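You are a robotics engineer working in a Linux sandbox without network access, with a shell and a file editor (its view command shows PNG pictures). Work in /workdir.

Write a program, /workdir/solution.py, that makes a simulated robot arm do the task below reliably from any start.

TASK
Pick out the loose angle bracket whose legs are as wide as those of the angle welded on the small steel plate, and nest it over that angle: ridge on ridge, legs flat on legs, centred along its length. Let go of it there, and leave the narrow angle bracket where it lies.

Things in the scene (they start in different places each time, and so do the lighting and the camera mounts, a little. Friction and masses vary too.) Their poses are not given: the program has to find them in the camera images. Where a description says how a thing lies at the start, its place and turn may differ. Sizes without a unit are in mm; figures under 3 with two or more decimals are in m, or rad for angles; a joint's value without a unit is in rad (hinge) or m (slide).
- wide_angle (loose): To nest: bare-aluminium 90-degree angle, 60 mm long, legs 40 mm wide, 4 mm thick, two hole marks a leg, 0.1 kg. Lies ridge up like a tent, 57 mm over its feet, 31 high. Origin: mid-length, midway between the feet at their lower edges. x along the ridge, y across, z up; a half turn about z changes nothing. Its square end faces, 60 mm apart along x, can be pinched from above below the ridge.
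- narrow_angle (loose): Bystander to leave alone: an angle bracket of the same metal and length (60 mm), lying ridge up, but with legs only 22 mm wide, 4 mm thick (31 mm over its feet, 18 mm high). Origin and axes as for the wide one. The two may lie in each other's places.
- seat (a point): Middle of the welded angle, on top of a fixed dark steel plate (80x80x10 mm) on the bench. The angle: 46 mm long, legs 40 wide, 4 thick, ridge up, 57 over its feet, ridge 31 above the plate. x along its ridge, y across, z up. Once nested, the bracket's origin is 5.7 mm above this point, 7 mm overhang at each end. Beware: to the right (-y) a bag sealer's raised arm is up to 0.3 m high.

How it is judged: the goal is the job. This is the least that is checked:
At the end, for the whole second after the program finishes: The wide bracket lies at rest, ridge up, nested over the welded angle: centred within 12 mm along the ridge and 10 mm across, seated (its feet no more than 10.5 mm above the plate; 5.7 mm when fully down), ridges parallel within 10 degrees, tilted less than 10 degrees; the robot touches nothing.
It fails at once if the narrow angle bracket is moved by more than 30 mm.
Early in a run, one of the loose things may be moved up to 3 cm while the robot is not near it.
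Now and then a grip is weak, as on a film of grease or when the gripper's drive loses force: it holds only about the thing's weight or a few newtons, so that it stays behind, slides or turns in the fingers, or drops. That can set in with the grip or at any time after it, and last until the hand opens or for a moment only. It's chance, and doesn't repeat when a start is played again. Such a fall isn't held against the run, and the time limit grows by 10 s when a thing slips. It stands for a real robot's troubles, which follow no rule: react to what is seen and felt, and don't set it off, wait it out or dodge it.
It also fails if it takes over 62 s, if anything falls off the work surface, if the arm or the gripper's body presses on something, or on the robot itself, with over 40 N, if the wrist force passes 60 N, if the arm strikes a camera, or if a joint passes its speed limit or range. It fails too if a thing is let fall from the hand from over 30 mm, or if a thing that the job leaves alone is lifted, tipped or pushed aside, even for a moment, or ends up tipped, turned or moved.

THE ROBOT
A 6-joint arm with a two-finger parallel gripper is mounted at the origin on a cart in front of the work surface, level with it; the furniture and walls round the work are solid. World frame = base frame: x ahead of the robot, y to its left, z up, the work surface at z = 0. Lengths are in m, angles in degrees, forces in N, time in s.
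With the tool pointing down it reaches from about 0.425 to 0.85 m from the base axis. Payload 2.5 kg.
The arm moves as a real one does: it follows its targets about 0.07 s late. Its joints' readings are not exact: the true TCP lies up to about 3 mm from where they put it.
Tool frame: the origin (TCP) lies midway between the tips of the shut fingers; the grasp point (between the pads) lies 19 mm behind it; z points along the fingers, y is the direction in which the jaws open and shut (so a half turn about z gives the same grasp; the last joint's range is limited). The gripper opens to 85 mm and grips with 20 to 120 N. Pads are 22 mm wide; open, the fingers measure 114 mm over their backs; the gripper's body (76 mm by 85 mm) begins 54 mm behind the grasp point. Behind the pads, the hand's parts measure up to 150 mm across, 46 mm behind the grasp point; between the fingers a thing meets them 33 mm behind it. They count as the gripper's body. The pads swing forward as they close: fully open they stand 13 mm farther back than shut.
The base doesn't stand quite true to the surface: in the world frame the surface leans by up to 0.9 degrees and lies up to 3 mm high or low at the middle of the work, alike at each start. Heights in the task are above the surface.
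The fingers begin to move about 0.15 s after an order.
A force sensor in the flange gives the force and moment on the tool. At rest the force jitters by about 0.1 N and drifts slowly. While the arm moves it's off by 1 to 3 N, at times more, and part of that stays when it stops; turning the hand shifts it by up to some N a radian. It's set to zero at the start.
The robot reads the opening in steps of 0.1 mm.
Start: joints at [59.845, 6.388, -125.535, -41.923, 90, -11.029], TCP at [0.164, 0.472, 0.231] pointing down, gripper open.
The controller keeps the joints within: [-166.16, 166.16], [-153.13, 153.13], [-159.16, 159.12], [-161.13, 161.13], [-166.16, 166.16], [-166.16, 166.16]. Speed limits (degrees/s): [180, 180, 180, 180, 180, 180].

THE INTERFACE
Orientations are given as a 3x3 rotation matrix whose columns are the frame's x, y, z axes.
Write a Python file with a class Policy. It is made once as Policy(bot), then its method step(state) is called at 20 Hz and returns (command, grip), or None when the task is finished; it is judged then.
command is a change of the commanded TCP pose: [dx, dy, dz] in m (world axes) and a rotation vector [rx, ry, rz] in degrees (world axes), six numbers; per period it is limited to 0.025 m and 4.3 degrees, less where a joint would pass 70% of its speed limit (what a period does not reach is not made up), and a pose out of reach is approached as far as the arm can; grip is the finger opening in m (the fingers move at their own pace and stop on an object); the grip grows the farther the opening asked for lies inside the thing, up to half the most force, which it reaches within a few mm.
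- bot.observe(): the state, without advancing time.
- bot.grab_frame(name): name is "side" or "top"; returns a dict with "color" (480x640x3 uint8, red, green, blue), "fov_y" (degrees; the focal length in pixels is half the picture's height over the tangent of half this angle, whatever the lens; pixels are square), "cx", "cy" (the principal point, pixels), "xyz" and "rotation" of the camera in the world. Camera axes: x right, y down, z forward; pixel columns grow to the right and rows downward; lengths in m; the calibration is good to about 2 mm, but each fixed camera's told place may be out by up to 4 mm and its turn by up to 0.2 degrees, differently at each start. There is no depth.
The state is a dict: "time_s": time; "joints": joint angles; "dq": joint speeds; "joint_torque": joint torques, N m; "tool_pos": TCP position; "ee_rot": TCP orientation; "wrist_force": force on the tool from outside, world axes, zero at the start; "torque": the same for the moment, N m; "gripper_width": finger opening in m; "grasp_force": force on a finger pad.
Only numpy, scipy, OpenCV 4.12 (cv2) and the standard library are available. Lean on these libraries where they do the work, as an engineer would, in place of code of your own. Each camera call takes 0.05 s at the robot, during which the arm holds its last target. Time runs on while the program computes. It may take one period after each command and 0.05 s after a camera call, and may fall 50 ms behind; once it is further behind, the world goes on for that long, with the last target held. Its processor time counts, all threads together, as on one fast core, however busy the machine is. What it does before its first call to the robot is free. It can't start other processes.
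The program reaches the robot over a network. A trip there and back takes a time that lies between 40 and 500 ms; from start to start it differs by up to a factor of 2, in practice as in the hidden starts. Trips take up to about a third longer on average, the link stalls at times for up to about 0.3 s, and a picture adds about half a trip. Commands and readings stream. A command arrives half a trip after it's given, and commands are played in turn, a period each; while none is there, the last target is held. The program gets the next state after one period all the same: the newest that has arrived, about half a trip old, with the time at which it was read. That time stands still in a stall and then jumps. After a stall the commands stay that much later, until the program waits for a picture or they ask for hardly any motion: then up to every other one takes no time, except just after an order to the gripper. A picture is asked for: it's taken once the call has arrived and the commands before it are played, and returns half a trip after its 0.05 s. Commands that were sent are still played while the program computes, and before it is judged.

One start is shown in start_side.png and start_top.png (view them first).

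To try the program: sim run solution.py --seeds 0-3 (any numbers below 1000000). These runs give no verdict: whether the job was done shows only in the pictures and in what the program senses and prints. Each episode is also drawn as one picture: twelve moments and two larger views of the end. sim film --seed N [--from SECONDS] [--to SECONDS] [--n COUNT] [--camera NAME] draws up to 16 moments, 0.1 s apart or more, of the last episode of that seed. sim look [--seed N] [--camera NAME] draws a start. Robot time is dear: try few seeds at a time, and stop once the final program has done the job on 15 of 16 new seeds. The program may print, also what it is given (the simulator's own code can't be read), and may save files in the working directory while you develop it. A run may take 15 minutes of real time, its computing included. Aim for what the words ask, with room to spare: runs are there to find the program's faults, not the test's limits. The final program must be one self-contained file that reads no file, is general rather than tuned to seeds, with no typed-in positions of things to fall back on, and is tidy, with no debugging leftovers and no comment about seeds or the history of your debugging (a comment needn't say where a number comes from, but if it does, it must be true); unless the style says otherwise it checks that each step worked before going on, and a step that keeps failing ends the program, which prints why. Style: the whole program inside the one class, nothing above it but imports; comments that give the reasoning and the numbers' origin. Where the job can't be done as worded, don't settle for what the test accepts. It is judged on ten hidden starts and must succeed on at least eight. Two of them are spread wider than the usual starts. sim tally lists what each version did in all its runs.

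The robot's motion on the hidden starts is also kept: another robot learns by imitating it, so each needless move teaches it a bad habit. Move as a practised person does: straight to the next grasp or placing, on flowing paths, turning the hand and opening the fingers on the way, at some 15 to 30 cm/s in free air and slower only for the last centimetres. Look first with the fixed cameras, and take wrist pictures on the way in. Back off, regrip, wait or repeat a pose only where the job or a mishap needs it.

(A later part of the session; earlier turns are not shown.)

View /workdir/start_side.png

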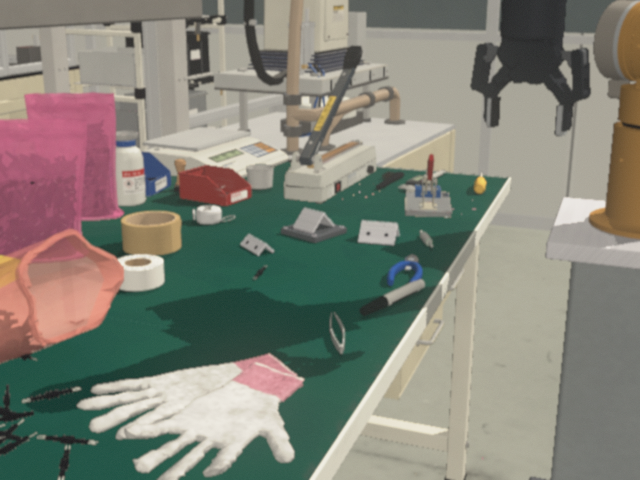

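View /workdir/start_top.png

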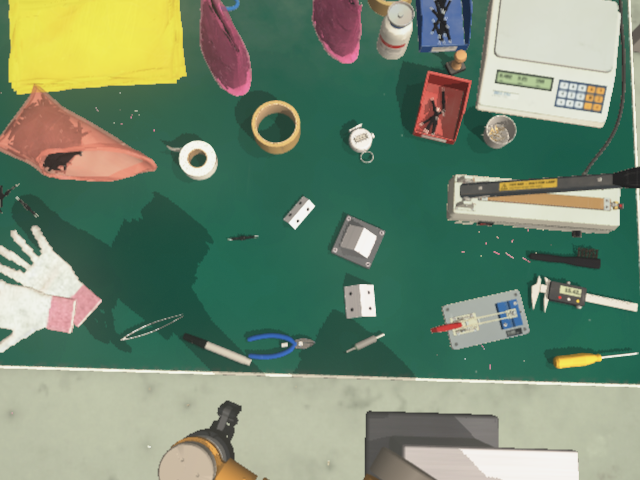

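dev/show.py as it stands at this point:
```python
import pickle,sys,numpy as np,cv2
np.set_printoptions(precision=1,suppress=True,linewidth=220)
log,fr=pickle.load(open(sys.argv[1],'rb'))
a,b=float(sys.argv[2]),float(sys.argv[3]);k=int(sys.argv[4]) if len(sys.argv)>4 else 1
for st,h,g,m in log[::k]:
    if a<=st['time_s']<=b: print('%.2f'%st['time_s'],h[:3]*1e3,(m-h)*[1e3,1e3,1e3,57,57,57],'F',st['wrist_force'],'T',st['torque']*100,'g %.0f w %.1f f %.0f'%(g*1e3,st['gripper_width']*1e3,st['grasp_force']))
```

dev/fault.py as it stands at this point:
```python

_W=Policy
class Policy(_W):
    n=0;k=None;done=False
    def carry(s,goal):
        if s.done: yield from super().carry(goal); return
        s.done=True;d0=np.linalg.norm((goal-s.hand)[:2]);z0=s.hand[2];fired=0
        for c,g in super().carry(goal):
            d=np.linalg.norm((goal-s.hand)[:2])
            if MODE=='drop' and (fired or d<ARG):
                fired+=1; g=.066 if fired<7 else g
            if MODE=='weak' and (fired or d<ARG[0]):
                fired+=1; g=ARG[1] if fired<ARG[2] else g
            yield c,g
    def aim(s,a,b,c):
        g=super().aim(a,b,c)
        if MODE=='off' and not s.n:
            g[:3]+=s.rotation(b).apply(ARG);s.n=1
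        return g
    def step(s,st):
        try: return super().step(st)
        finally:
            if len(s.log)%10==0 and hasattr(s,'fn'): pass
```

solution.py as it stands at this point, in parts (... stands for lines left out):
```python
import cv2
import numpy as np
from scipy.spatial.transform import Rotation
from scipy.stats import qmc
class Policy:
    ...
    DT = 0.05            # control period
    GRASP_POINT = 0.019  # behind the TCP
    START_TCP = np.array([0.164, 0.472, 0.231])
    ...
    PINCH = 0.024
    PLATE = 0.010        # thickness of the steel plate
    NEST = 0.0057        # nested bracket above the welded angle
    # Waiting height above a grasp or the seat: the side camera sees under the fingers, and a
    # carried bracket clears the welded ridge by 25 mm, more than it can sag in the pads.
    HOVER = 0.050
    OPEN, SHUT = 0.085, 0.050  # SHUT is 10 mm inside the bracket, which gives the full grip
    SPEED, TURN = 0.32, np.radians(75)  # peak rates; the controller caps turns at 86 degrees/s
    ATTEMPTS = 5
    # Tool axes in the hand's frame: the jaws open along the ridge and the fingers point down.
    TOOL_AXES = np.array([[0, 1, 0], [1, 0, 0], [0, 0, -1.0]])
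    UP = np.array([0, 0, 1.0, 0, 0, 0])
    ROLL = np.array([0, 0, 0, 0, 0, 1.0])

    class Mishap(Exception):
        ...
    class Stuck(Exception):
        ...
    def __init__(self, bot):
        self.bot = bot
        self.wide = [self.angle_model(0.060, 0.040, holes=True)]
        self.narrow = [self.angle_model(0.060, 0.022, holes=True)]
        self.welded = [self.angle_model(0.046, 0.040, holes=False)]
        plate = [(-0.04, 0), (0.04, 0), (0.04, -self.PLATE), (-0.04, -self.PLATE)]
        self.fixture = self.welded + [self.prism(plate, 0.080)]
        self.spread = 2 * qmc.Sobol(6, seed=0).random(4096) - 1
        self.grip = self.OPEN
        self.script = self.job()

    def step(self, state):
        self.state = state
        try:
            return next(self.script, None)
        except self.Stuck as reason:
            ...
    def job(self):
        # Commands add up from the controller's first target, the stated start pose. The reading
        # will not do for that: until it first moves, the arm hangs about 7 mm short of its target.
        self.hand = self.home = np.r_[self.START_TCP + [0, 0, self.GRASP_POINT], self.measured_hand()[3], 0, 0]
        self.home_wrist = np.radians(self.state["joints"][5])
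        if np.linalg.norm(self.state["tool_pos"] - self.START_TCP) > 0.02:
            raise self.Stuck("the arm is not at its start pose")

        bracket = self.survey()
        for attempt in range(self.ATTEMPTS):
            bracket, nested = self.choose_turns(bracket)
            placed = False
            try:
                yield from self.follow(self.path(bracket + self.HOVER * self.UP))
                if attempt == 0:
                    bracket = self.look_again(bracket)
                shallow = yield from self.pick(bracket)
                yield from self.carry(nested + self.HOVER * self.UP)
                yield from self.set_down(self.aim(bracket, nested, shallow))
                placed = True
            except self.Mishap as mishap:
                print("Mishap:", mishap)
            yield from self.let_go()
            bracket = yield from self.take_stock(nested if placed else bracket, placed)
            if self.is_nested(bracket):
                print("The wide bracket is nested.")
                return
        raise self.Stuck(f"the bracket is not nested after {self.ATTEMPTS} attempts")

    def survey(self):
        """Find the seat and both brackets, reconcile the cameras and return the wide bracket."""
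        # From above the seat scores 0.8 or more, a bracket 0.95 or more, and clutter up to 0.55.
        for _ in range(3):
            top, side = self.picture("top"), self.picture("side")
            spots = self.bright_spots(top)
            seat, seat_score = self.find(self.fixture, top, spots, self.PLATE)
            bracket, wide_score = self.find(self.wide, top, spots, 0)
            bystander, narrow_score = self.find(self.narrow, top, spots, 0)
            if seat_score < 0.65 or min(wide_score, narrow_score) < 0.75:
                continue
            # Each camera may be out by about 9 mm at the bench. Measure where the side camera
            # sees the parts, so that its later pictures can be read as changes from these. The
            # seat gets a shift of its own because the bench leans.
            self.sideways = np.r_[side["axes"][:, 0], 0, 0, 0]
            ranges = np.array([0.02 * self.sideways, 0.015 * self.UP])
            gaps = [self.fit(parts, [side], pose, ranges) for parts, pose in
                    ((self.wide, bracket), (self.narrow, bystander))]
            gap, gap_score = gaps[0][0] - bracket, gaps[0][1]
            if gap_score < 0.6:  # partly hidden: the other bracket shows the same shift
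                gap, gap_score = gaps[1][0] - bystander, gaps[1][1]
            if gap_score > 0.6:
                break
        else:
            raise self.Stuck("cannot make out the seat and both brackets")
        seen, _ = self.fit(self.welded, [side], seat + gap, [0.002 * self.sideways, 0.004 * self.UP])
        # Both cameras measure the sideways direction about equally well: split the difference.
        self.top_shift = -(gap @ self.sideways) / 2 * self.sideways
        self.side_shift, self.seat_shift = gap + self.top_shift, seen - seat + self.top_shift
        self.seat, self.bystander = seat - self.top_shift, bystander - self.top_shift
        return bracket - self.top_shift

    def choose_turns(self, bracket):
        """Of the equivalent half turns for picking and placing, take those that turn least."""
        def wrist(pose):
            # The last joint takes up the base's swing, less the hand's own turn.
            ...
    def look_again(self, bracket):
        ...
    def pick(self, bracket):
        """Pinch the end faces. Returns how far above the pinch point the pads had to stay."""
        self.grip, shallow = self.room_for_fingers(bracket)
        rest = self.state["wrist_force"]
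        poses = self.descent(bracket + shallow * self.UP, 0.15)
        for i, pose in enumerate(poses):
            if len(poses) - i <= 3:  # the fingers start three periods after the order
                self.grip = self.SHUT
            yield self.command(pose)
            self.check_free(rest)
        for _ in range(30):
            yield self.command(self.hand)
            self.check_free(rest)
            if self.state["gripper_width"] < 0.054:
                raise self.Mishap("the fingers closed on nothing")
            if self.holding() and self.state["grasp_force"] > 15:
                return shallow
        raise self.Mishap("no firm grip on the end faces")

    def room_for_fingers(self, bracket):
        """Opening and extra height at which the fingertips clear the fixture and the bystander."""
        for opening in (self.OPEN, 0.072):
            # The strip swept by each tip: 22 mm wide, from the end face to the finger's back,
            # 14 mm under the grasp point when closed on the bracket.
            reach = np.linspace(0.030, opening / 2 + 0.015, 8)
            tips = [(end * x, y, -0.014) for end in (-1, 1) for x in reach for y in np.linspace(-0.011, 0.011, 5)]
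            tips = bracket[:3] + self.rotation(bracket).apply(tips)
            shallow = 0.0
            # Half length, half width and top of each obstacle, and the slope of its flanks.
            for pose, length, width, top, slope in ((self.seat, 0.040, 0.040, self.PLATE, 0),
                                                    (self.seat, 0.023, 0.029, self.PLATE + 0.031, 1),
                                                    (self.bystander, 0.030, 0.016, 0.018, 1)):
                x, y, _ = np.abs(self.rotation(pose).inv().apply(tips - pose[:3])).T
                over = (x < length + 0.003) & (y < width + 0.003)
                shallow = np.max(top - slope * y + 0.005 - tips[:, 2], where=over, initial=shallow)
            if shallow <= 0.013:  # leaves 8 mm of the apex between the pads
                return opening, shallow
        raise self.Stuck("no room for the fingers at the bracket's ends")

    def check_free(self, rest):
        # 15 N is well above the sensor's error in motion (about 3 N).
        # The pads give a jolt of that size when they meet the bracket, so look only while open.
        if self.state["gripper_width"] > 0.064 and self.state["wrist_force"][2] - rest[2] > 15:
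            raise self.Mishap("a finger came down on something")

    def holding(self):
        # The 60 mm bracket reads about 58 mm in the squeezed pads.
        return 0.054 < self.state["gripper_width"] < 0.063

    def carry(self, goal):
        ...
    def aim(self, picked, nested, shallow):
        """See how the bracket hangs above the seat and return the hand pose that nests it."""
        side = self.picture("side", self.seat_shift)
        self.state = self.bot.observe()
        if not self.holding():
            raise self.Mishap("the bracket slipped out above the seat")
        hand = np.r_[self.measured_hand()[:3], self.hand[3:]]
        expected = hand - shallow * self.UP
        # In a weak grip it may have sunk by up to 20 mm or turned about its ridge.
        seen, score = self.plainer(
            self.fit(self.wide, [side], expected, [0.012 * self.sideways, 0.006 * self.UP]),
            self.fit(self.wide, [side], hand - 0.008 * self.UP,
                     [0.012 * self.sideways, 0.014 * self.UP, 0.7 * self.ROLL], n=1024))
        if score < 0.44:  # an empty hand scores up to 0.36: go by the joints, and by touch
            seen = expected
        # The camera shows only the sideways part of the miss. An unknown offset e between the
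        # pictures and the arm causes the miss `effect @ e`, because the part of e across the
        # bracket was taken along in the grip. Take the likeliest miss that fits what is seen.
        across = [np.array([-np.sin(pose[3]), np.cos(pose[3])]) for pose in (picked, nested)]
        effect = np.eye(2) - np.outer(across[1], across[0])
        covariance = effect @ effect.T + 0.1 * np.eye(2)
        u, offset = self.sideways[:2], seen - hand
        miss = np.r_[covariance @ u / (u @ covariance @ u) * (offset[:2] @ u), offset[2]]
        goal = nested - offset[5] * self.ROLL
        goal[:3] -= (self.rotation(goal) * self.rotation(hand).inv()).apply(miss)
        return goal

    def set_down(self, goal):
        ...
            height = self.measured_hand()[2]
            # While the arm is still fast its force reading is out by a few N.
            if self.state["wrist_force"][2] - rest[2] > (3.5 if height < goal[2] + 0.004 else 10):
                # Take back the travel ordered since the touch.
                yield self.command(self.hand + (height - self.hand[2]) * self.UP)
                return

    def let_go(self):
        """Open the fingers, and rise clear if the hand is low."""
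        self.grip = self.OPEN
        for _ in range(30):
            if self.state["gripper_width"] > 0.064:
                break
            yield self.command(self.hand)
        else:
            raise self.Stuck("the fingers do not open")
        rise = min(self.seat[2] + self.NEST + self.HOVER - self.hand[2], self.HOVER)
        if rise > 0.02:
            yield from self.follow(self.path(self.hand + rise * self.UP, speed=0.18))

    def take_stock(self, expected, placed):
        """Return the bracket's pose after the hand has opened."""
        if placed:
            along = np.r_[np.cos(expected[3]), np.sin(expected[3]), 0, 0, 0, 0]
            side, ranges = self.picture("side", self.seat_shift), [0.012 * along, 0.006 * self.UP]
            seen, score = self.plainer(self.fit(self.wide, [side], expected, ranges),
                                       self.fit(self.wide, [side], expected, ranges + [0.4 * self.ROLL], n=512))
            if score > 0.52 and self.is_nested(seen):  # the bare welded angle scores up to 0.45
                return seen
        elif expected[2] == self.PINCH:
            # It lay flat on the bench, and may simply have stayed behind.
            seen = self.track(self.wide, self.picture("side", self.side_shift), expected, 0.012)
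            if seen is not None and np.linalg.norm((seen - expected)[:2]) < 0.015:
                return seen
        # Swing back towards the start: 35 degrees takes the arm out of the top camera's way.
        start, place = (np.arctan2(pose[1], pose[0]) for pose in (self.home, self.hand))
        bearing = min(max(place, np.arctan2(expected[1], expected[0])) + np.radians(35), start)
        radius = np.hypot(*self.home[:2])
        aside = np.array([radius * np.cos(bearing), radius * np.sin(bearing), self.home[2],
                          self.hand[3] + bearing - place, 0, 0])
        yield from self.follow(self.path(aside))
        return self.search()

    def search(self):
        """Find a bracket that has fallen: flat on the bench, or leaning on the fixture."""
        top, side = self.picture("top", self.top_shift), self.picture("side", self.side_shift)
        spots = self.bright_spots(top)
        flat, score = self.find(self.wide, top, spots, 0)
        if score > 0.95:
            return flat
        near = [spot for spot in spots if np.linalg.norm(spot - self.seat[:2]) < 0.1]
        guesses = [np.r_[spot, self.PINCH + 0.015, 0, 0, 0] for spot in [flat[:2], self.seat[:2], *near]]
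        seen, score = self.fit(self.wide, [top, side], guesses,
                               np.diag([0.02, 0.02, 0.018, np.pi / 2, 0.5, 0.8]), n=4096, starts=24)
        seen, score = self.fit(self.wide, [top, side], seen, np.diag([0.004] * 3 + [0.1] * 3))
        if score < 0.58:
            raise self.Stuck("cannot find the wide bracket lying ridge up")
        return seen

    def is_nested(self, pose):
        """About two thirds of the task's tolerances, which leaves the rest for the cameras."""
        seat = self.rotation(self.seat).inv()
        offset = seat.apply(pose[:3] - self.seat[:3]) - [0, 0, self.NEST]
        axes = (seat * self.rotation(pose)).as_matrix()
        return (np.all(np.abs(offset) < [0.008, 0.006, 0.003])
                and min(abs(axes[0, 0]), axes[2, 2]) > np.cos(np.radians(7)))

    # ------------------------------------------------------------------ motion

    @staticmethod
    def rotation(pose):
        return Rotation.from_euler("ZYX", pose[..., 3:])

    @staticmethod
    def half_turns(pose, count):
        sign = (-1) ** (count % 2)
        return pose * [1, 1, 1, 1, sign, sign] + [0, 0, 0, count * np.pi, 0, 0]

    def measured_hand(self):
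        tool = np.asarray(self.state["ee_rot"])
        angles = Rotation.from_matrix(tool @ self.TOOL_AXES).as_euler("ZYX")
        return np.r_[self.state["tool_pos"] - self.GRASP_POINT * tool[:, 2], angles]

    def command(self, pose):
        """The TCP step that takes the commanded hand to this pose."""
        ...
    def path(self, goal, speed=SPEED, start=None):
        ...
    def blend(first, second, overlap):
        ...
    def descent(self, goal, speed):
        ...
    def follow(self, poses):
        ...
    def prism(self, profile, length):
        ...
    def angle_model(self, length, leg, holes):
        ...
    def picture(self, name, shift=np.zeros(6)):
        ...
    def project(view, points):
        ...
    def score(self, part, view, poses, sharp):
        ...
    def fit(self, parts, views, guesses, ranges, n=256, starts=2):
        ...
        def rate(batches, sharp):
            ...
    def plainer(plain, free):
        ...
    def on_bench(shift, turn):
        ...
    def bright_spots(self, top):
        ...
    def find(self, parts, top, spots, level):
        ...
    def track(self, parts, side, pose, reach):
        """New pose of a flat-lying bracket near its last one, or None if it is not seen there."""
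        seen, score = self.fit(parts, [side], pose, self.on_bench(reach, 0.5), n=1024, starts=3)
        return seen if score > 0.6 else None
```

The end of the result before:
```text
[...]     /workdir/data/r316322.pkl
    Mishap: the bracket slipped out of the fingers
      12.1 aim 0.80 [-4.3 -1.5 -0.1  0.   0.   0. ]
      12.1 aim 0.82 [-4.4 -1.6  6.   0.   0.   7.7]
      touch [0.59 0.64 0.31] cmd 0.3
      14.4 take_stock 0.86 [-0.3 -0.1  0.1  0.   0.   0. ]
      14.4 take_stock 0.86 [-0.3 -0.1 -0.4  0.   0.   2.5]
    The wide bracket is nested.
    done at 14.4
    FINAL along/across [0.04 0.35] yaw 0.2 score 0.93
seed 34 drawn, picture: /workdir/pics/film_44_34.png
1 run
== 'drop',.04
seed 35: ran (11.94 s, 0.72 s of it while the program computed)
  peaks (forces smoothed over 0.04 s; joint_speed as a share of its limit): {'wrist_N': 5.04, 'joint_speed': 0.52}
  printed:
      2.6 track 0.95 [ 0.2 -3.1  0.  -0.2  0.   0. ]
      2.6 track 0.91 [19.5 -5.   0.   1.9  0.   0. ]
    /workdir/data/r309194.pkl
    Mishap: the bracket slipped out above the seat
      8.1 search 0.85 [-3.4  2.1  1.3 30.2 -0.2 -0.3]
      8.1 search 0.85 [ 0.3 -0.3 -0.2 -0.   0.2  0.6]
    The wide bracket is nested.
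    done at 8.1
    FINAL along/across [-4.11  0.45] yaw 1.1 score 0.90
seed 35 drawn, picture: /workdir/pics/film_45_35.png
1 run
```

```bash
cd /workdir; python3 dev/show.py data/r294562.pkl 3.3 4.2 | cut -c1-5,90-; sed -i 's/elif expected\[2\] == self.PINCH:/elif expected[2] < self.PINCH + 0.002 and not expected[4:].any():/' solution.py
cat > dev/t.sh <<'E'
t(){ (cat solution.py dev/wrap.py; echo "MODE,ARG=$1"; cat dev/fault.py) > dev/runf.py; echo "== $1"; sim run dev/runf.py --seeds $2 | grep -v -e '^1 run' -e printed; }
E
. dev/t.sh; t "'drop',.07" 35; t "'drop',.065" 36;  t "'drop',.08" 37; t "'drop',.055" 38; t "'weak',(1,.0598,99)" 39;  t "'weak',(1,.0603,99)" 40
```

```text
3.33  0.7] g 50 w 85.0 f 0
3.36  1.6] g 50 w 85.0 f 0
3.39 8] g 50 w 85.0 f 0
3.48 9] g 50 w 85.0 f 0
3.52 1] g 50 w 85.0 f 0
3.57 g 50 w 85.0 f 0
3.62 g 50 w 85.0 f 0
3.66 3] g 50 w 82.7 f 0
3.72 4] g 50 w 75.0 f 0
3.75 4] g 50 w 70.5 f 0
3.82 3] g 50 w 61.0 f 0
3.86  0.6] g 50 w 58.4 f 64
3.92 8] g 50 w 58.4 f 64
3.97  -2.5  0.5] g 50 w 58.4 f 64
4.00 .7  0.3] g 50 w 58.4 f 64
4.07  -1.5  0.4] g 50 w 59.4 f 25
4.12  -0.8  1. ] g 50 w 59.5 f 16
4.17  -0.5  0.3] g 50 w 59.7 f 14
== 'drop',.07
seed 35: ran (15.46 s, 0.7 s of it while the program computed)
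  peaks (forces smoothed over 0.04 s; joint_speed as a share of its limit): {'wrist_N': 5.04, 'joint_speed': 0.57}
      2.6 track 0.95 [ 0.2 -3.1  0.  -0.2  0.   0. ]
      2.6 track 0.91 [19.5 -5.   0.   1.9  0.   0. ]
    /workdir/data/r309194.pkl
    Mishap: the bracket slipped out of the fingers
      5.3 track 0.82 [ -3.6   8.5   0.  -40.7   0.    0. ]
    Mishap: the fingers closed on nothing
      8.5 track 0.77 [  8.4 -18.3   0.    4.9   0.    0. ]
      10.4 search 0.63 [-107.8  130.6    0.6  -60.4   16.6   41.1]
      10.4 search 0.63 [ 0.1  0.  -0.2 -0.3 -0.1  0.4]
    Stopped: no room for the fingers at the bracket's ends
seed 35 drawn, picture: /workdir/pics/film_46_35.png
== 'drop',.065
seed 36: ran (20.27 s, 0.17 s of it while the program computed)
  peaks (forces smoothed over 0.04 s; joint_speed as a share of its limit): {'wrist_N': 10.9, 'joint_speed': 0.5}
    /workdir/data/r284932.pkl
      2.7 track 0.93 [0.6 0.9 0.  0.6 0.  0. ]
      2.7 track 0.85 [0.1 0.5 0.  1.3 0.  0. ]
    Mishap: the bracket slipped out of the fingers
      5.7 track 0.17 [  9.9 -23.1   0.    4.2   0.    0. ]
      13.6 aim 0.71 [-3.7 -1.4  0.6  0.   0.   0. ]
      13.6 aim 0.72 [-4.  -1.5  7.6  0.   0.   3.9]
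      touch [0.72 0.06 0.65] cmd 0.7
      15.9 take_stock 0.74 [-0.  0.  1.  0.  0.  0.]
      15.9 take_stock 0.74 [-0.3  0.   0.1  0.   0.   3.7]
    The wide bracket is nested.
    done at 15.9
    FINAL along/across [ 1.23 -0.06] yaw -0.9 score 0.93
seed 36 drawn, picture: /workdir/pics/film_47_36.png
== 'drop',.08
seed 37: ran (18.32 s, 0.17 s of it while the program computed)
  peaks (forces smoothed over 0.04 s; joint_speed as a share of its limit): {'wrist_N': 9.23, 'joint_speed': 0.47}
    /workdir/data/r317316.pkl
      2.6 track 0.96 [-0.3  2.2  0.  -1.4  0.   0. ]
      2.6 track 0.92 [-0.1  0.6  0.   1.1  0.   0. ]
    Mishap: the bracket slipped out of the fingers
      5.1 track 0.31 [  8.7 -22.1   0.    0.1   0.    0. ]
      room (0.085, np.float64(0.001998255338888104))
      12.1 aim 0.73 [ 2.9  1.1 -0.   0.   0.   0. ]
      12.1 aim 0.75 [2.9 1.1 4.2 0.  0.  7.3]
      touch [0.54 0.22 0.29] cmd 0.3
      14.4 take_stock 0.84 [-0.5 -0.1 -0.   0.   0.   0. ]
      14.4 take_stock 0.84 [-0.5 -0.1 -1.   0.   0.   4.4]
    The wide bracket is nested.
    done at 14.4
    FINAL along/across [0.16 0.18] yaw -0.1 score 0.94
seed 37 drawn, picture: /workdir/pics/film_48_37.png
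== 'drop',.055
seed 38: ran (19.06 s, 0.62 s of it while the program computed)
  peaks (forces smoothed over 0.04 s; joint_speed as a share of its limit): {'wrist_N': 10.19, 'joint_speed': 0.39}
    /workdir/data/r297139.pkl
      2.6 track 0.88 [ 1.  -3.2  0.  -0.1  0.   0. ]
      2.6 track 0.95 [0.1 0.5 0.  1.1 0.  0. ]
    Mishap: the bracket slipped out of the fingers
      5.1 track 0.05 [  6.3  15.2   0.  -18.9   0.    0. ]
      7.1 search 0.84 [-163.1  132.8    3.    10.9   -0.7   40.7]
      7.1 search 0.84 [-0.   0.  -0.2  0.2 -0.   1. ]
      12.8 aim 0.89 [-2.  -0.7 -1.1  0.   0.   0. ]
      12.8 aim 0.89 [-1.9 -0.7  6.8  0.   0.   0.4]
      touch [ 0.54 -0.15 -0.54] cmd -0.4
      15.2 take_stock 0.89 [0.3 0.  0.4 0.  0.  0. ]
      15.2 take_stock 0.89 [ 0.6  0.1 -0.9  0.   0.   4.7]
    The wide bracket is nested.
    done at 15.2
    FINAL along/across [0.64 0.19] yaw -0.4 score 0.92
seed 38 drawn, picture: /workdir/pics/film_49_38.png
== 'weak',(1,.0598,99)
seed 39: ran (12.47 s, 0.17 s of it while the program computed)
  peaks (forces smoothed over 0.04 s; joint_speed as a share of its limit): {'wrist_N': 10.4, 'joint_speed': 0.54}
      2.3 track 0.96 [-0.8 -0.2  0.  -0.9  0.   0. ]
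      2.3 track 0.94 [-0.  -0.   0.  -0.4  0.   0. ]
    /workdir/data/r303482.pkl
      5.7 aim 0.79 [ 3.6  1.3 -3.   0.   0.   0. ]
      5.7 aim 0.79 [ 3.8  1.4  5.3  0.   0.  -1.4]
      touch [0.73 1.5  1.1 ] cmd 1.3
      7.9 take_stock 0.80 [ 0.1 -0.  -0.1  0.   0.   0. ]
      7.9 take_stock 0.80 [-0.2  0.  -0.4  0.   0.   1.4]
    The wide bracket is nested.
    done at 7.9
    FINAL along/across [ 0.88 -0.05] yaw -0.3 score 0.94
seed 39 drawn, picture: /workdir/pics/film_50_39.png
== 'weak',(1,.0603,99)
seed 40: ran (18.25 s, 0.16 s of it while the program computed)
  peaks (forces smoothed over 0.04 s; joint_speed as a share of its limit): {'wrist_N': 13.82, 'joint_speed': 0.49}
      2.3 track 0.94 [ 0.8 -1.3  0.   1.3  0.   0. ]
      2.3 track 0.91 [ 0.3 -0.3  0.   1.9  0.   0. ]
    /workdir/data/r285921.pkl
      5.8 aim 0.34 [-2.8 -1.1  2.9  0.   0.   0. ]
      5.8 aim 0.36 [ 16.3   6.3  -8.2   0.    0.  -28.8]
    Mishap: the bracket slipped out on the way down
      6.9 track 0.95 [-3.9 -4.2  0.  -1.6  0.   0. ]
      12.0 aim 0.69 [-4.5 -1.8  1.4  0.   0.   0. ]
      12.0 aim 0.69 [-4.6 -1.8  9.2  0.   0.   0.7]
      touch [0.41 0.41 0.44] cmd 0.5
      14.3 take_stock 0.85 [ 1.1 -0.7 -0.1  0.   0.   0. ]
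      14.3 take_stock 0.85 [ 1.  -0.6 -0.2  0.   0.   0.6]
    The wide bracket is nested.
    done at 14.3
    FINAL along/across [ 2.07 -0.05] yaw 0.2 score 0.94
seed 40 drawn, picture: /workdir/pics/film_51_40.png
```

```bash
cd /workdir; python3 dev/show.py data/r294562.pkl 4.0 7.6 2| cut -c1-5,55-; sim film --seed 35 --from 4 --to 11 --n 12
```

View /workdir/pics/film_46_35.png

```text
4.00  0. ] F [ 1.   0.1 -0.3] T [ 1.6 -2.7  0.3] g 50 w 58.4 f 64
4.12     0. ] F [ 0.8 -0.  -2.4] T [-0.2 -0.8  1. ] g 50 w 59.5 f 16
4.22    -0.1] F [ 0.6  0.6 -2.7] T [-1.1  1.7  0.6] g 50 w 59.7 f 14
4.31    -0. ] F [ 0.7  0.5 -1.3] T [ 0.3 -1.6  0.7] g 50 w 59.7 f 14
4.42     0.1] F [ 0.2  1.1 -0.2] T [ 5.2  3.6 -0.1] g 50 w 59.7 f 14
4.51     0.2] F [ 0.5  2.3 -0.9] T [7.9 6.2 0. ] g 50 w 59.7 f 14
4.60 1   0.3] F [-0.1  2.5  1. ] T [6.  4.6 0.4] g 50 w 59.7 f 14
4.72 1   0.3] F [-0.2 -0.6  0.8] T [3.5 2.6 0.4] g 50 w 59.7 f 14
4.81     0.1] F [-0.   0.6 -2.3] T [1.6 2.9 0. ] g 50 w 59.7 f 14
4.92 1   0.1] F [-0.6 -0.7 -0.8] T [-0.8  0.3  0.7] g 50 w 59.7 f 14
5.02 1   0.1] F [-0.3 -0.1 -4.2] T [-1.8 -0.8  0.9] g 50 w 59.7 f 14
5.12 1   0.1] F [-0.7 -0.3 -0.3] T [-3.9 -1.1 -0.2] g 50 w 59.7 f 14
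5.21 1   0.1] F [ 0.2 -0.6 -2.9] T [-6.  -3.6 -0.1] g 50 w 59.7 f 14
5.28  ] F [ 1.3 -0.1 -0.5] T [-6.6 -4.5  0.7] g 50 w 59.7 f 14
5.69  ] F [ 0.2  0.1 -1.5] T [ 1.2 -0.9  0.2] g 50 w 59.7 f 14
5.79  ] F [ 0.1 -0.  -0.6] T [-0.7 -0.7  0.9] g 50 w 59.7 f 14
5.89  ] F [-0.8  1.  -0.5] T [1.4 2.1 0.5] g 50 w 59.7 f 14
6.00  ] F [-0.   0.3 -0.9] T [-0.3 -1.5  0.2] g 50 w 59.7 f 14
6.09 1] F [ 0.6 -0.3 -2.3] T [ 0.2  0.5 -0.3] g 50 w 59.7 f 14
6.19 1] F [ 0.7  0.6 -2.4] T [ 0.  -0.2 -0.3] g 50 w 59.7 f 14
6.28 1] F [ 0.  -0.2 -2.8] T [-0.7  0.5 -0.3] g 50 w 59.7 f 14
6.39 1] F [ 0.6 -0.5 -2. ] T [-0.9  1.4 -0.2] g 50 w 59.7 f 14
6.49  ] F [ 0.5  0.5 -0.6] T [-0.5 -1.8  0.2] g 50 w 59.7 f 14
6.57  ] F [-0.1  0.4 -0.8] T [-0.9  0.1 -0.5] g 50 w 59.7 f 14
6.67  ] F [ 0.5  0.2 -0.9] T [-0.1 -0.1  0.2] g 50 w 59.7 f 14
6.80  ] F [-0.5 -0.8  0.2] T [-15.2  13.1   1.5] g 50 w 59.7 f 14
6.89  ] F [-0.3 -0.5  0.5] T [-18.2  13.8   1.2] g 50 w 59.7 f 14
6.97  ] F [ 0.3 -0.7  0.7] T [-12.3   8.9   1.8] g 50 w 59.7 f 14
7.06  ] F [-0.1  0.1  1.2] T [-7.4 11.2  3.2] g 50 w 59.7 f 14
7.16  ] F [0.3 0.3 1.5] T [-0.   1.4  4.5] g 85 w 59.7 f 14
7.29  ] F [ 0.7 -0.4  0.9] T [-1.6 -5.4  4.4] g 85 w 59.7 f 14
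7.38  ] F [0.9 0.1 1.5] T [ -2.5 -11.2   3.5] g 85 w 59.7 f 14
7.48  ] F [0.2 0.2 0.2] T [0.9 0.8 0.3] g 85 w 62.1 f 0
7.58  ] F [ 0.2  0.1 -0.2] T [-0.4 -0.1  0.3] g 85 w 75.8 f 0
picture: /workdir/pics/part_0_35.png
```

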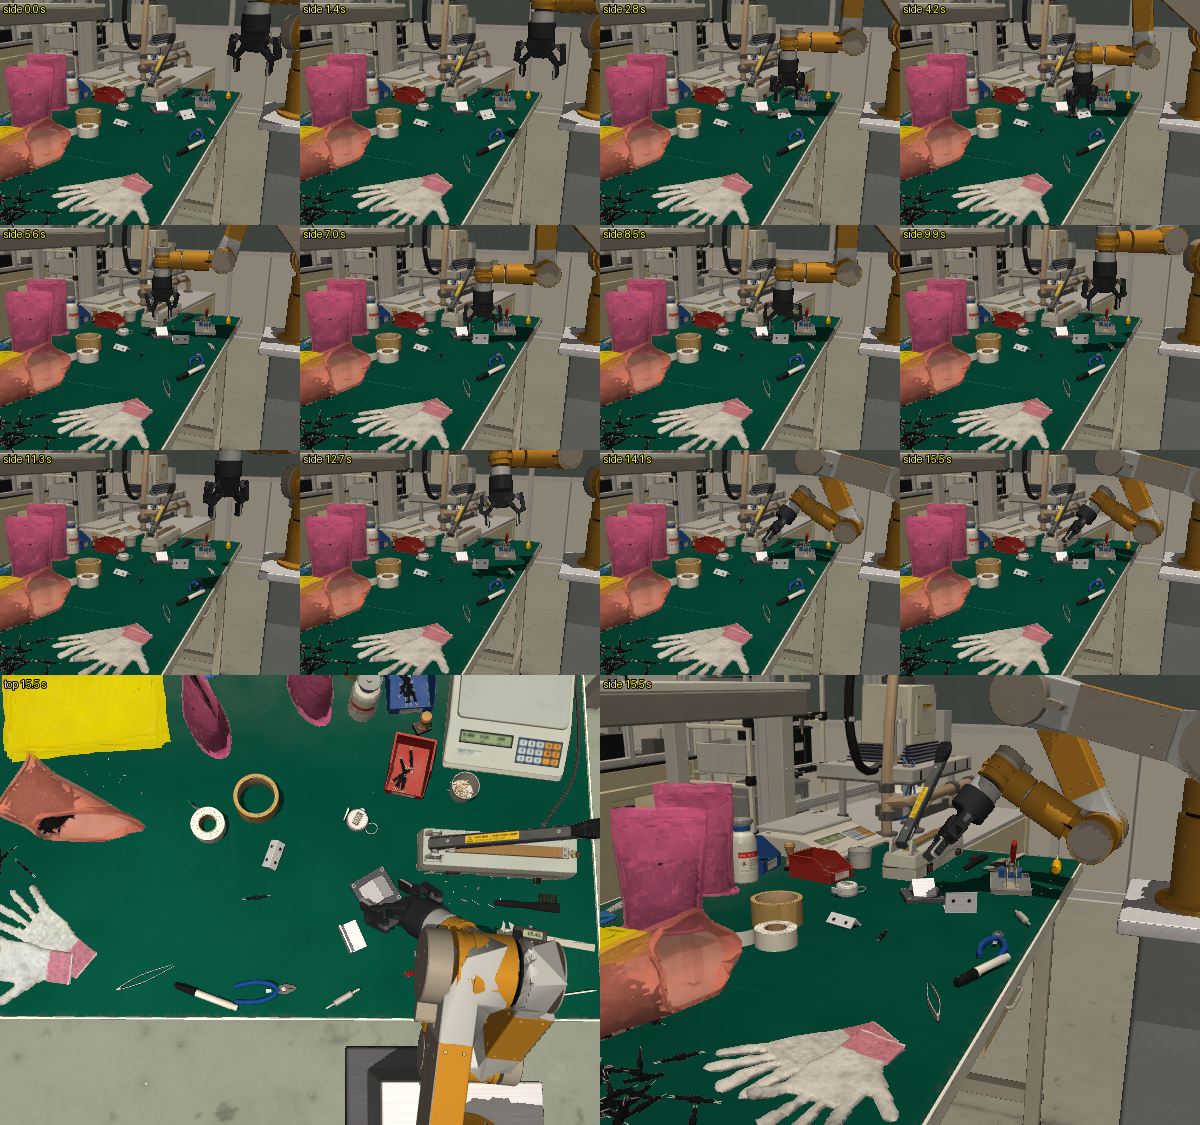

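```bash
cd /workdir; cat > dev/probe.py <<'E'
import numpy as np
class Policy:
    def __init__(s,bot): s.bot=bot
    def step(s,st):
        p=None;o=[]
        while s.bot.observe()['time_s']<4:
            f=s.bot.grab_frame('top')['color'][...,0].astype(int)
            if p is not None:
                n=(np.abs(f-p)>60)[:370].sum()
                if n>15:o.append((round(s.bot.observe()['time_s'],2),int(n)))
            p=f
        print(o)
E
sim run dev/probe.py --seeds 23-24 | grep '\['; for k in 16 27 31 33 35; do sim run dev/probe.py --seeds $k | grep '\['; done
cat > dev/t4.py <<'E'
import sys;sys.path.insert(0,'.')
from solution import *
import pickle,glob,time
np.set_printoptions(precision=2,suppress=True,linewidth=200)
class B:
    def grab_frame(s,n): return s.d[n]
class Q(Policy):
    def fit(s,parts,views,*a,**k):
        p,sc=super().fit(parts,views,*a,**k)
        if s.v: print('    ',[round(float(s.score(parts[0],v,p[None],1)[0]),2) for v in views],p*[1e3,1e3,1e3,57,57,57])
        return p,sc
for f in sorted(glob.glob('data/r*.pkl')):
    log,fr=pickle.load(open(f,'rb'))
    idx=[i for i,x in enumerate(fr) if x[0]=='top'][1:]
    if len(idx)<2 and '309194' not in f and '3125' not in f: continue
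    b=B();b.d={'top':fr[0][2],'side':fr[1][2]};P=Q(b);P.v=0;P.survey();P.v=1
    for i in idx:
        print(f,i);b.d={'top':fr[i][2],'side':fr[i+1][2]}
        try: P.search()
        except P.Stuck as e: print(e)
E
python3 dev/t4.py
```

```text
    []
    []
    []
    []
    []
    []
    []
data/r284932.pkl 4
     [0.98] [586.2  242.62  24.    28.14   0.     0.  ]
data/r284932.pkl 8
     [0.93] [598.48 154.67  24.    -6.77   0.     0.  ]
     [0.93, 0.83] [594.62 155.82  39.6   -6.36  -1.08   1.98]
     [0.93, 0.83] [594.4  156.85  40.47  -6.62  -0.74  -0.5 ]
data/r294908.pkl 5
     [0.91] [617.97 161.    24.    13.94   0.     0.  ]
     [0.91, 0.84] [615.29 161.63  37.76  14.8   -1.02   2.83]
     [0.91, 0.84] [615.28 162.02  37.96  14.89  -1.     2.28]
data/r294908.pkl 7
     [0.91] [617.97 161.    24.    13.94   0.     0.  ]
     [0.91, 0.84] [615.36 161.79  37.91  14.88  -0.45   2.45]
     [0.91, 0.85] [615.42 161.63  37.85  15.16  -1.09   2.58]
data/r297139.pkl 4
     [0.43] [620.33  34.87  24.    45.2    0.     0.  ]
     [0.86, 0.82] [457.23 167.65  41.96  10.9   -0.69  40.65]
     [0.86, 0.82] [457.22 167.69  41.78  11.14  -0.71  41.66]
data/r297139.pkl 8
     [0.91] [444.77 192.67  24.     9.2    0.     0.  ]
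     [0.92, 0.88] [443.26 193.5   38.39   8.69   0.14   1.8 ]
     [0.91, 0.89] [443.52 193.45  38.4    9.3    0.48   2.16]
data/r307961.pkl 3
     [0.99] [479.8  499.53  24.    -1.13   0.     0.  ]
data/r307961.pkl 7
     [0.91] [444.93 224.84  24.   -12.77   0.     0.  ]
     [0.91, 0.91] [444.19 226.59  37.41 -13.01   1.06  -1.31]
     [0.91, 0.91] [444.22 226.2   37.04 -13.28   1.23  -0.37]
data/r309194.pkl 5
     [0.42] [619.94  34.5   24.    48.37   0.     0.  ]
     [0.4, 0.85] [512.14 165.1   39.59 -60.36  16.58  41.05]
     [0.4, 0.86] [512.26 165.11  39.39 -60.7   16.5   41.47]
data/r315103.pkl 3
     [0.95] [566.24 244.6   24.   -14.1    0.     0.  ]
data/r315103.pkl 7
     [0.93] [521.69 190.33  24.   -16.65   0.     0.  ]
     [0.93, 0.82] [519.44 191.74  39.14 -17.69   0.67  -0.41]
     [0.93, 0.82] [519.53 191.47  39.09 -17.31   0.61   0.31]
data/r316322.pkl 3
     [0.98] [470.55 198.04  24.    33.4    0.     0.  ]
data/r316322.pkl 7
     [0.93] [495.31 117.38  24.    10.7    0.     0.  ]
     [0.93, 0.92] [493.34 119.83  39.38  10.73   0.22  -0.29]
     [0.93, 0.92] [493.34 119.91  39.43  10.66   0.33  -0.15]
data/r317316.pkl 4
     [0.99] [509.17 312.11  24.    -6.18   0.     0.  ]
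data/r317316.pkl 8
     [0.93] [514.09 228.97  24.    13.67   0.     0.  ]
     [0.93, 0.85] [511.66 229.89  38.85  15.04  -0.79   1.54]
     [0.94, 0.85] [511.52 229.92  39.03  14.51  -1.06   0.74]
```

```bash
cd /workdir; python3 - <<'E'
s=open('solution.py').read()
def R(a,b):
    global s
    assert s.count(a)==1,a
    s=s.replace(a,b)
a=s.index("        for _ in range(30):\n            yield self.command(self.hand)\n            self.check_free");b=s.index("    def room_for_fingers")
s=s[:a]+'''        for _ in range(3):
            if (yield from self.close_fingers(rest)):
                return shallow
            print("The grip feels weak: gripping again.")
            yield from self.open_fingers(0.070)
        raise self.Mishap("no firm grip on the end faces")

    def close_fingers(self, rest):
        """Close on the bracket and tell whether the grip is firm."""
        self.grip = self.SHUT
        met = np.inf
        for _ in range(self.PATIENCE):
            yield self.command(self.hand)
            self.check_free(rest)
            if self.holding():
                # A sound grip is up to its 60 N within a period or two of meeting the metal.
                met = min(met, self.state["time_s"])
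                firm = self.state["grasp_force"] > 30
                if firm or self.state["time_s"] > met + 0.2:
                    return firm
            elif self.state["gripper_width"] < self.EMPTY:
                raise self.Mishap("the fingers closed on nothing")
        raise self.Mishap("the fingers do not close on the end faces")

    def open_fingers(self, opening):
        self.grip = opening
        for _ in range(self.PATIENCE):
            yield self.command(self.hand)
            if self.state["gripper_width"] > self.CLEAR:
                return
        raise self.Stuck("the fingers do not open")

'''+s[b:]
R('''        self.grip = self.OPEN
        for _ in range(30):
            if self.state["gripper_width"] > 0.064:
                break
            yield self.command(self.hand)
        else:
            raise self.Stuck("the fingers do not open")
''','''        yield from self.open_fingers(self.OPEN)
''')
R('''        # The 60 mm bracket reads about 58 mm in the squeezed pads.
        return 0.054 < self.state["gripper_width"] < 0.063''','''        return self.EMPTY <= self.state["gripper_width"] <= self.CLEAR''')
R('self.state["gripper_width"] > 0.064 and','self.state["gripper_width"] > self.CLEAR and')
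R("    SPEED, TURN","    EMPTY, CLEAR = 0.053, 0.064  # the held bracket reads 58 to 60 mm, between these two\n    PATIENCE = 50        # periods allowed to the fingers, which need about 12 with the link's delay\n    SPEED, TURN")
R('''            # It lay flat on the bench, and may simply have stayed behind.
''','''            # It lay flat on the bench and may simply have stayed behind. The side view alone
            # confuses height with distance, so believe it only if the pose has hardly changed.
''')
R("np.linalg.norm((seen - expected)[:2]) < 0.015:","np.linalg.norm((seen - expected)[:2]) < 0.012 and abs(seen[3] - expected[3]) < 0.2:")
R('''            if seen is not None and np.linalg.norm((seen - expected)[:2]) < 0.012 and abs(seen[3] - expected[3]) < 0.2:''','''            if seen is not None and np.all(np.abs(seen - expected)[:4] < [0.01, 0.01, 0.01, 0.2]):''')
R('''        if score > 0.95:
''','''        if score > 0.95:  # lying on the fixture, it scores up to 0.93 here
''')
R('''        seen, score = self.fit(self.wide, [top, side], guesses,
                               np.diag([0.02, 0.02, 0.018, np.pi / 2, 0.5, 0.8]), n=4096, starts=24)
        seen, score = self.fit(self.wide, [top, side], seen, np.diag([0.004] * 3 + [0.1] * 3))
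        if score < 0.58:
            raise self.Stuck("cannot find the wide bracket lying ridge up")
''','''        seen, _ = self.fit(self.wide, [top, side], guesses,
                           np.diag([0.02, 0.02, 0.018, np.pi / 2, 0.5, 0.8]), n=4096, starts=24)
        seen, _ = self.fit(self.wide, [top, side], seen, np.diag([0.004] * 3 + [0.1] * 3))
        # From the side a tilted bracket can be mimicked by the welded angle; from above it cannot.
        if self.score(self.wide[0], top, seen[None], 1)[0] < 0.7:
            raise self.Stuck("the wide bracket is not seen lying ridge up; it may have fallen on its side")
''')
R("        return seen if score > 0.6 else None","        return seen if score > 0.6 else None  # in shadow it scores about 0.8, clutter under 0.5")
R("# 14 mm under the grasp point","# about 14 mm under the grasp point")
R("        # Both cameras measure","        # Both cameras measure") 
R("            if gap_score < 0.6:  # partly hidden: the other bracket shows the same shift","            if gap_score < 0.6:  # partly hidden; the other bracket shows nearly the same shift")
open('solution.py','w').write(s)
s=open('dev/fault.py').read()
s=s.replace("    def aim(","""    def command(s,p):
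        c,g=super().command(p)
        if MODE=='soft' and g<.06 and not s.n: g=.0597;s.k=1
        if MODE=='soft' and s.k and g>.065: s.n=1
        return c,g
    def aim(""").replace("            yield c,g","""            if MODE=='stay':
                fired+=1; g=.068 if fired<6 else g
            yield c,g""").replace("        s.done=True;","        s.done=True\n        if MODE=='stay':\n            for _ in range(4): yield s.command(s.hand)[0],.063\n        ")
s=s.replace("g=.068 if fired<6","g=.0625 if fired<7")
open('dev/fault.py','w').write(s)
E
. dev/t.sh; t "'soft',0" 41; t "'stay',0" 42;  t "'drop',.07" 35; t "'drop',.06" 43; t "'drop',.07" 44
```

```text
== 'soft',0
seed 41: ran (14.61 s, 0.17 s of it while the program computed)
  peaks (forces smoothed over 0.04 s; joint_speed as a share of its limit): {'wrist_N': 3.68, 'joint_speed': 0.49}
      2.6 track 0.85 [-0.1  0.3  0.   1.3  0.   0. ]
      2.6 track 0.73 [-1.1  1.4  0.  -2.   0.   0. ]
    /workdir/data/r294677.pkl
    The grip feels weak: gripping again.
      7.6 aim 0.78 [-1.9 -0.7 -0.3  0.   0.   0. ]
      7.6 aim 0.78 [-1.9 -0.7  7.6  0.   0.   1.1]
      touch [ 0.11  0.24 -0.5 ] cmd -2.7
      10.1 take_stock 0.81 [0.  0.  0.1 0.  0.  0. ]
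      10.1 take_stock 0.81 [ 0.1  0.  -0.1  0.   0.   2.1]
    The wide bracket is nested.
    done at 10.1
    FINAL along/across [-1.54 -0.25] yaw 0.5 score 0.94
seed 41 drawn, picture: /workdir/pics/film_59_41.png
== 'stay',0
seed 42: ran (15.51 s, 0.17 s of it while the program computed)
  peaks (forces smoothed over 0.04 s; joint_speed as a share of its limit): {'wrist_N': 9.68, 'joint_speed': 0.47}
    /workdir/data/r287135.pkl
      2.8 track 0.97 [-0.8 -1.3  0.  -5.1  0.   0. ]
      2.8 track 0.92 [-0.2 -1.   0.  -2.6  0.   0. ]
    Mishap: the bracket slipped out of the fingers
      5.6 track 0.94 [-1.1 -3.5  0.  -2.4  0.   0. ]
      9.2 aim 0.70 [-0.8 -0.3  0.3  0.   0.   0. ]
      9.2 aim 0.71 [-0.5 -0.2  7.2  0.   0.   4.6]
      touch [ 0.72 -0.1   0.4 ] cmd 0.5
      11.5 take_stock 0.84 [0.  0.  0.7 0.  0.  0. ]
      11.5 take_stock 0.84 [-0.  -0.  -0.2  0.   0.   3.6]
    The wide bracket is nested.
    done at 11.5
    FINAL along/across [ 0.82 -0.04] yaw -0.3 score 0.92
seed 42 drawn, picture: /workdir/pics/film_60_42.png
== 'drop',.07
seed 35: ran (10.78 s, 0.71 s of it while the program computed)
  peaks (forces smoothed over 0.04 s; joint_speed as a share of its limit): {'wrist_N': 5.04, 'joint_speed': 0.52}
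      2.6 track 0.95 [ 0.2 -3.1  0.  -0.2  0.   0. ]
      2.6 track 0.91 [19.5 -5.   0.   1.9  0.   0. ]
    /workdir/data/r309194.pkl
    Mishap: the bracket slipped out of the fingers
      5.9 track 0.77 [  4.  -10.1   0.  -34.    0.    0. ]
      8.3 search 0.63 [-107.6  130.6    0.7  -60.5   16.3   41.2]
      8.3 search 0.63 [ 0.   0.  -0.2 -0.3  0.   0.2]
    Stopped: the wide bracket is not seen lying ridge up; it may have fallen on its side
seed 35 drawn, picture: /workdir/pics/film_61_35.png
== 'drop',.06
seed 43: ran (13.22 s, 0.67 s of it while the program computed)
  peaks (forces smoothed over 0.04 s; joint_speed as a share of its limit): {'wrist_N': 5.4, 'joint_speed': 0.52}
      2.5 track 0.97 [-0.6  0.6  0.  -4.5  0.   0. ]
      2.5 track 0.91 [-1.7  2.4  0.  -0.7  0.   0. ]
    /workdir/data/r317949.pkl
    Mishap: the bracket slipped out of the fingers
      5.8 track 0.09 [-17.   19.1   0.  -33.1   0.    0. ]
      8.4 search 0.84 [-1.8  2.8 -0.7 25.4 -1.1 -1.4]
      8.4 search 0.84 [-0.1  0.2  0.3 -0.2  0.1 -0.3]
    Stopped: no room for the fingers at the bracket's ends
seed 43 drawn, picture: /workdir/pics/film_62_43.png
== 'drop',.07
seed 44: ran (19.72 s, 0.17 s of it while the program computed)
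  peaks (forces smoothed over 0.04 s; joint_speed as a share of its limit): {'wrist_N': 10.84, 'joint_speed': 0.41}
      2.5 track 0.94 [0.  2.7 0.  0.2 0.  0. ]
      2.5 track 0.93 [-0.  -0.2  0.  -0.6  0.   0. ]
    /workdir/data/r315777.pkl
    Mishap: the bracket slipped out of the fingers
      5.7 track 0.11 [-10.9  -2.7   0.  -43.5   0.    0. ]
      room (0.072, np.float64(0.010300717292758827))
      13.7 aim 0.84 [-0.1 -0.   0.5  0.   0.   0. ]
      13.7 aim 0.84 [-0.  -0.  -1.6  0.   0.   0.4]
      touch [ 0.35  0.93 -0.32] cmd -0.3
      15.9 take_stock 0.83 [0.1 0.1 0.4 0.  0.  0. ]
      15.9 take_stock 0.83 [ 0.   0.   0.9  0.   0.  -1.6]
    The wide bracket is nested.
    done at 15.9
    FINAL along/across [0.18 0.09] yaw 0.4 score 0.93
seed 44 drawn, picture: /workdir/pics/film_63_44.png
```

View /workdir/pics/film_62_43.png

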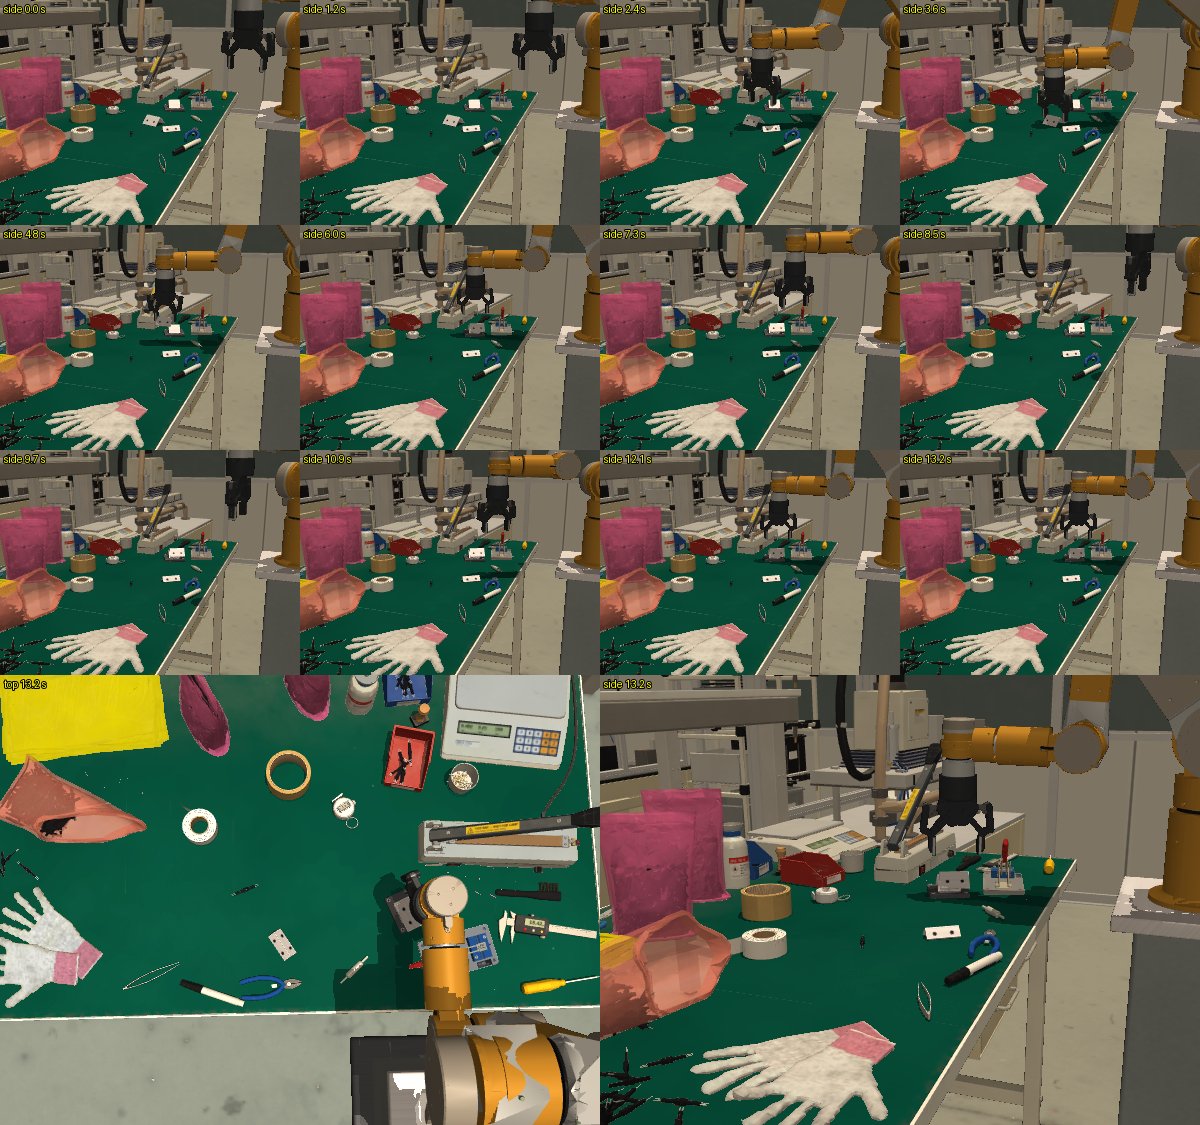

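```bash
cd /workdir; python3 - <<'E'
s=open('solution.py').read()
def R(a,b):
    global s
    assert s.count(a)==1,a
    s=s.replace(a,b)
R('''                shallow = yield from self.pick(bracket)
                yield from self.carry(nested + self.HOVER * self.UP)
                yield from self.set_down(self.aim(bracket, nested, shallow))
''','''                if self.is_nested(bracket, along=0.024):  # any farther out it would tip off the end
                    yield from self.slide_home(bracket, nested)
                else:
                    shallow = yield from self.pick(bracket)
                    yield from self.carry(nested + self.HOVER * self.UP)
                    yield from self.set_down(self.aim(bracket, nested, shallow))
''')
R("def is_nested(self, pose):","def is_nested(self, pose, along=0.008):")
R("[0.008, 0.006, 0.003]","[along, 0.006, 0.003]")
R('''    def let_go(self):''','''    def slide_home(self, bracket, nested):
        """Centre a bracket that has fallen astride the welded angle, by pushing it with the jaws."""
        # Straddle the bracket's far end and the bare end of the welded angle, which is 7 mm shorter.
        ridge = self.ridge(nested)
        offset = (bracket - nested) @ ridge
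        rest = self.state["wrist_force"]
        straddle = nested + (offset + np.copysign(0.007, offset)) / 2 * ridge
        for pose in np.vstack([self.descent(straddle, 0.06), self.path(nested, 0.04, start=straddle)]):
            yield self.command(pose)
            self.check_free(rest)
        yield from self.close_fingers(rest)

    def let_go(self):''')
R('''            along = np.r_[np.cos(expected[3]), np.sin(expected[3]), 0, 0, 0, 0]
            side, ranges = self.picture("side", self.seat_shift), [0.012 * along, 0.006 * self.UP]
''','''            side = self.picture("side", self.seat_shift)
            ranges = [0.012 * self.ridge(expected), 0.006 * self.UP]
''')
R('''    @staticmethod
    def half_turns''','''    @staticmethod
    def ridge(pose):
        """Unit pose change along a level ridge."""
        return np.array([np.cos(pose[3]), np.sin(pose[3]), 0, 0, 0, 0])

    @staticmethod
    def half_turns''')
open('solution.py','w').write(s)
E
. dev/t.sh; t "'drop',.06" 43;  t "'drop',.05" 45; t "'drop',.045" 46
```

```text
== 'drop',.06
seed 43: ran (19.12 s, 0.68 s of it while the program computed)
  peaks (forces smoothed over 0.04 s; joint_speed as a share of its limit): {'wrist_N': 6.34, 'joint_speed': 0.52}
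      2.5 track 0.97 [-0.6  0.6  0.  -4.5  0.   0. ]
      2.5 track 0.91 [-1.7  2.4  0.  -0.7  0.   0. ]
    /workdir/data/r317949.pkl
    Mishap: the bracket slipped out of the fingers
      5.8 track 0.09 [-17.   19.1   0.  -33.1   0.    0. ]
      8.4 search 0.84 [-1.9  3.  -0.4 25.3 -0.3 -2.1]
      8.4 search 0.84 [-0.1  0.   0.1 -0.5 -0.4 -0.3]
      14.9 take_stock 0.81 [-3.7 -1.6 -0.7  0.   0.   0. ]
      14.9 take_stock 0.83 [-3.9 -1.7  1.2  0.   0.  -8.8]
    The wide bracket is nested.
    done at 14.9
    FINAL along/across [-3.84  0.25] yaw 0.4 score 0.92
seed 43 drawn, picture: /workdir/pics/film_64_43.png
== 'drop',.05
seed 45: ran (19.73 s, 0.66 s of it while the program computed)
  peaks (forces smoothed over 0.04 s; joint_speed as a share of its limit): {'wrist_N': 9.07, 'joint_speed': 0.4}
    /workdir/data/r303120.pkl
      2.8 track 0.97 [ 0.4 -0.6  0.  -1.6  0.   0. ]
      2.8 track 0.95 [0.1 0.  0.  0.2 0.  0. ]
    Mishap: the bracket slipped out of the fingers
      5.4 track 0.16 [ -5.  -16.4   0.    9.9   0.    0. ]
      7.9 search 0.86 [ -6.3   6.7   4.   25.1  -0.5 -33.2]
      7.9 search 0.86 [-0.1  0.1  0.1  0.  -0.3 -0.6]
      13.7 aim 0.78 [2.3 0.8 4.9 0.  0.  0. ]
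      13.7 aim 0.78 [ 2.4  0.8 12.2  0.   0.   3. ]
      touch [-0.68  3.08  3.42] cmd 3.8
      15.4 take_stock 0.74 [1.  0.4 0.7 0.  0.  0. ]
      15.4 take_stock 0.74 [ 1.1  0.4 -0.3  0.   0.   4.3]
    The wide bracket is nested.
    done at 15.4
    FINAL along/across [1.24 0.4 ] yaw 0.6 score 0.93
seed 45 drawn, picture: /workdir/pics/film_65_45.png
== 'drop',.045
seed 46: ran (12.34 s, 0.66 s of it while the program computed)
  peaks (forces smoothed over 0.04 s; joint_speed as a share of its limit): {'wrist_N': 5.86, 'joint_speed': 0.39}
    /workdir/data/r285050.pkl
      2.7 track 0.92 [-0.3  0.7  0.   2.1  0.   0. ]
      2.7 track 0.90 [-0.5  1.1  0.  -0.5  0.   0. ]
    Mishap: the bracket slipped out of the fingers
      5.9 track 0.11 [ -5.3  12.6   0.  -30.9   0.    0. ]
      8.5 search 0.90 [-3.3  1.9 -0.4  8.5 -0.   0.8]
      8.5 search 0.90 [ 0.1  0.  -0.1  0.   0.1  0. ]
    The wide bracket is nested.
    done at 8.5
    FINAL along/across [2.63 0.06] yaw -1.0 score 0.92
seed 46 drawn, picture: /workdir/pics/film_66_46.png
```

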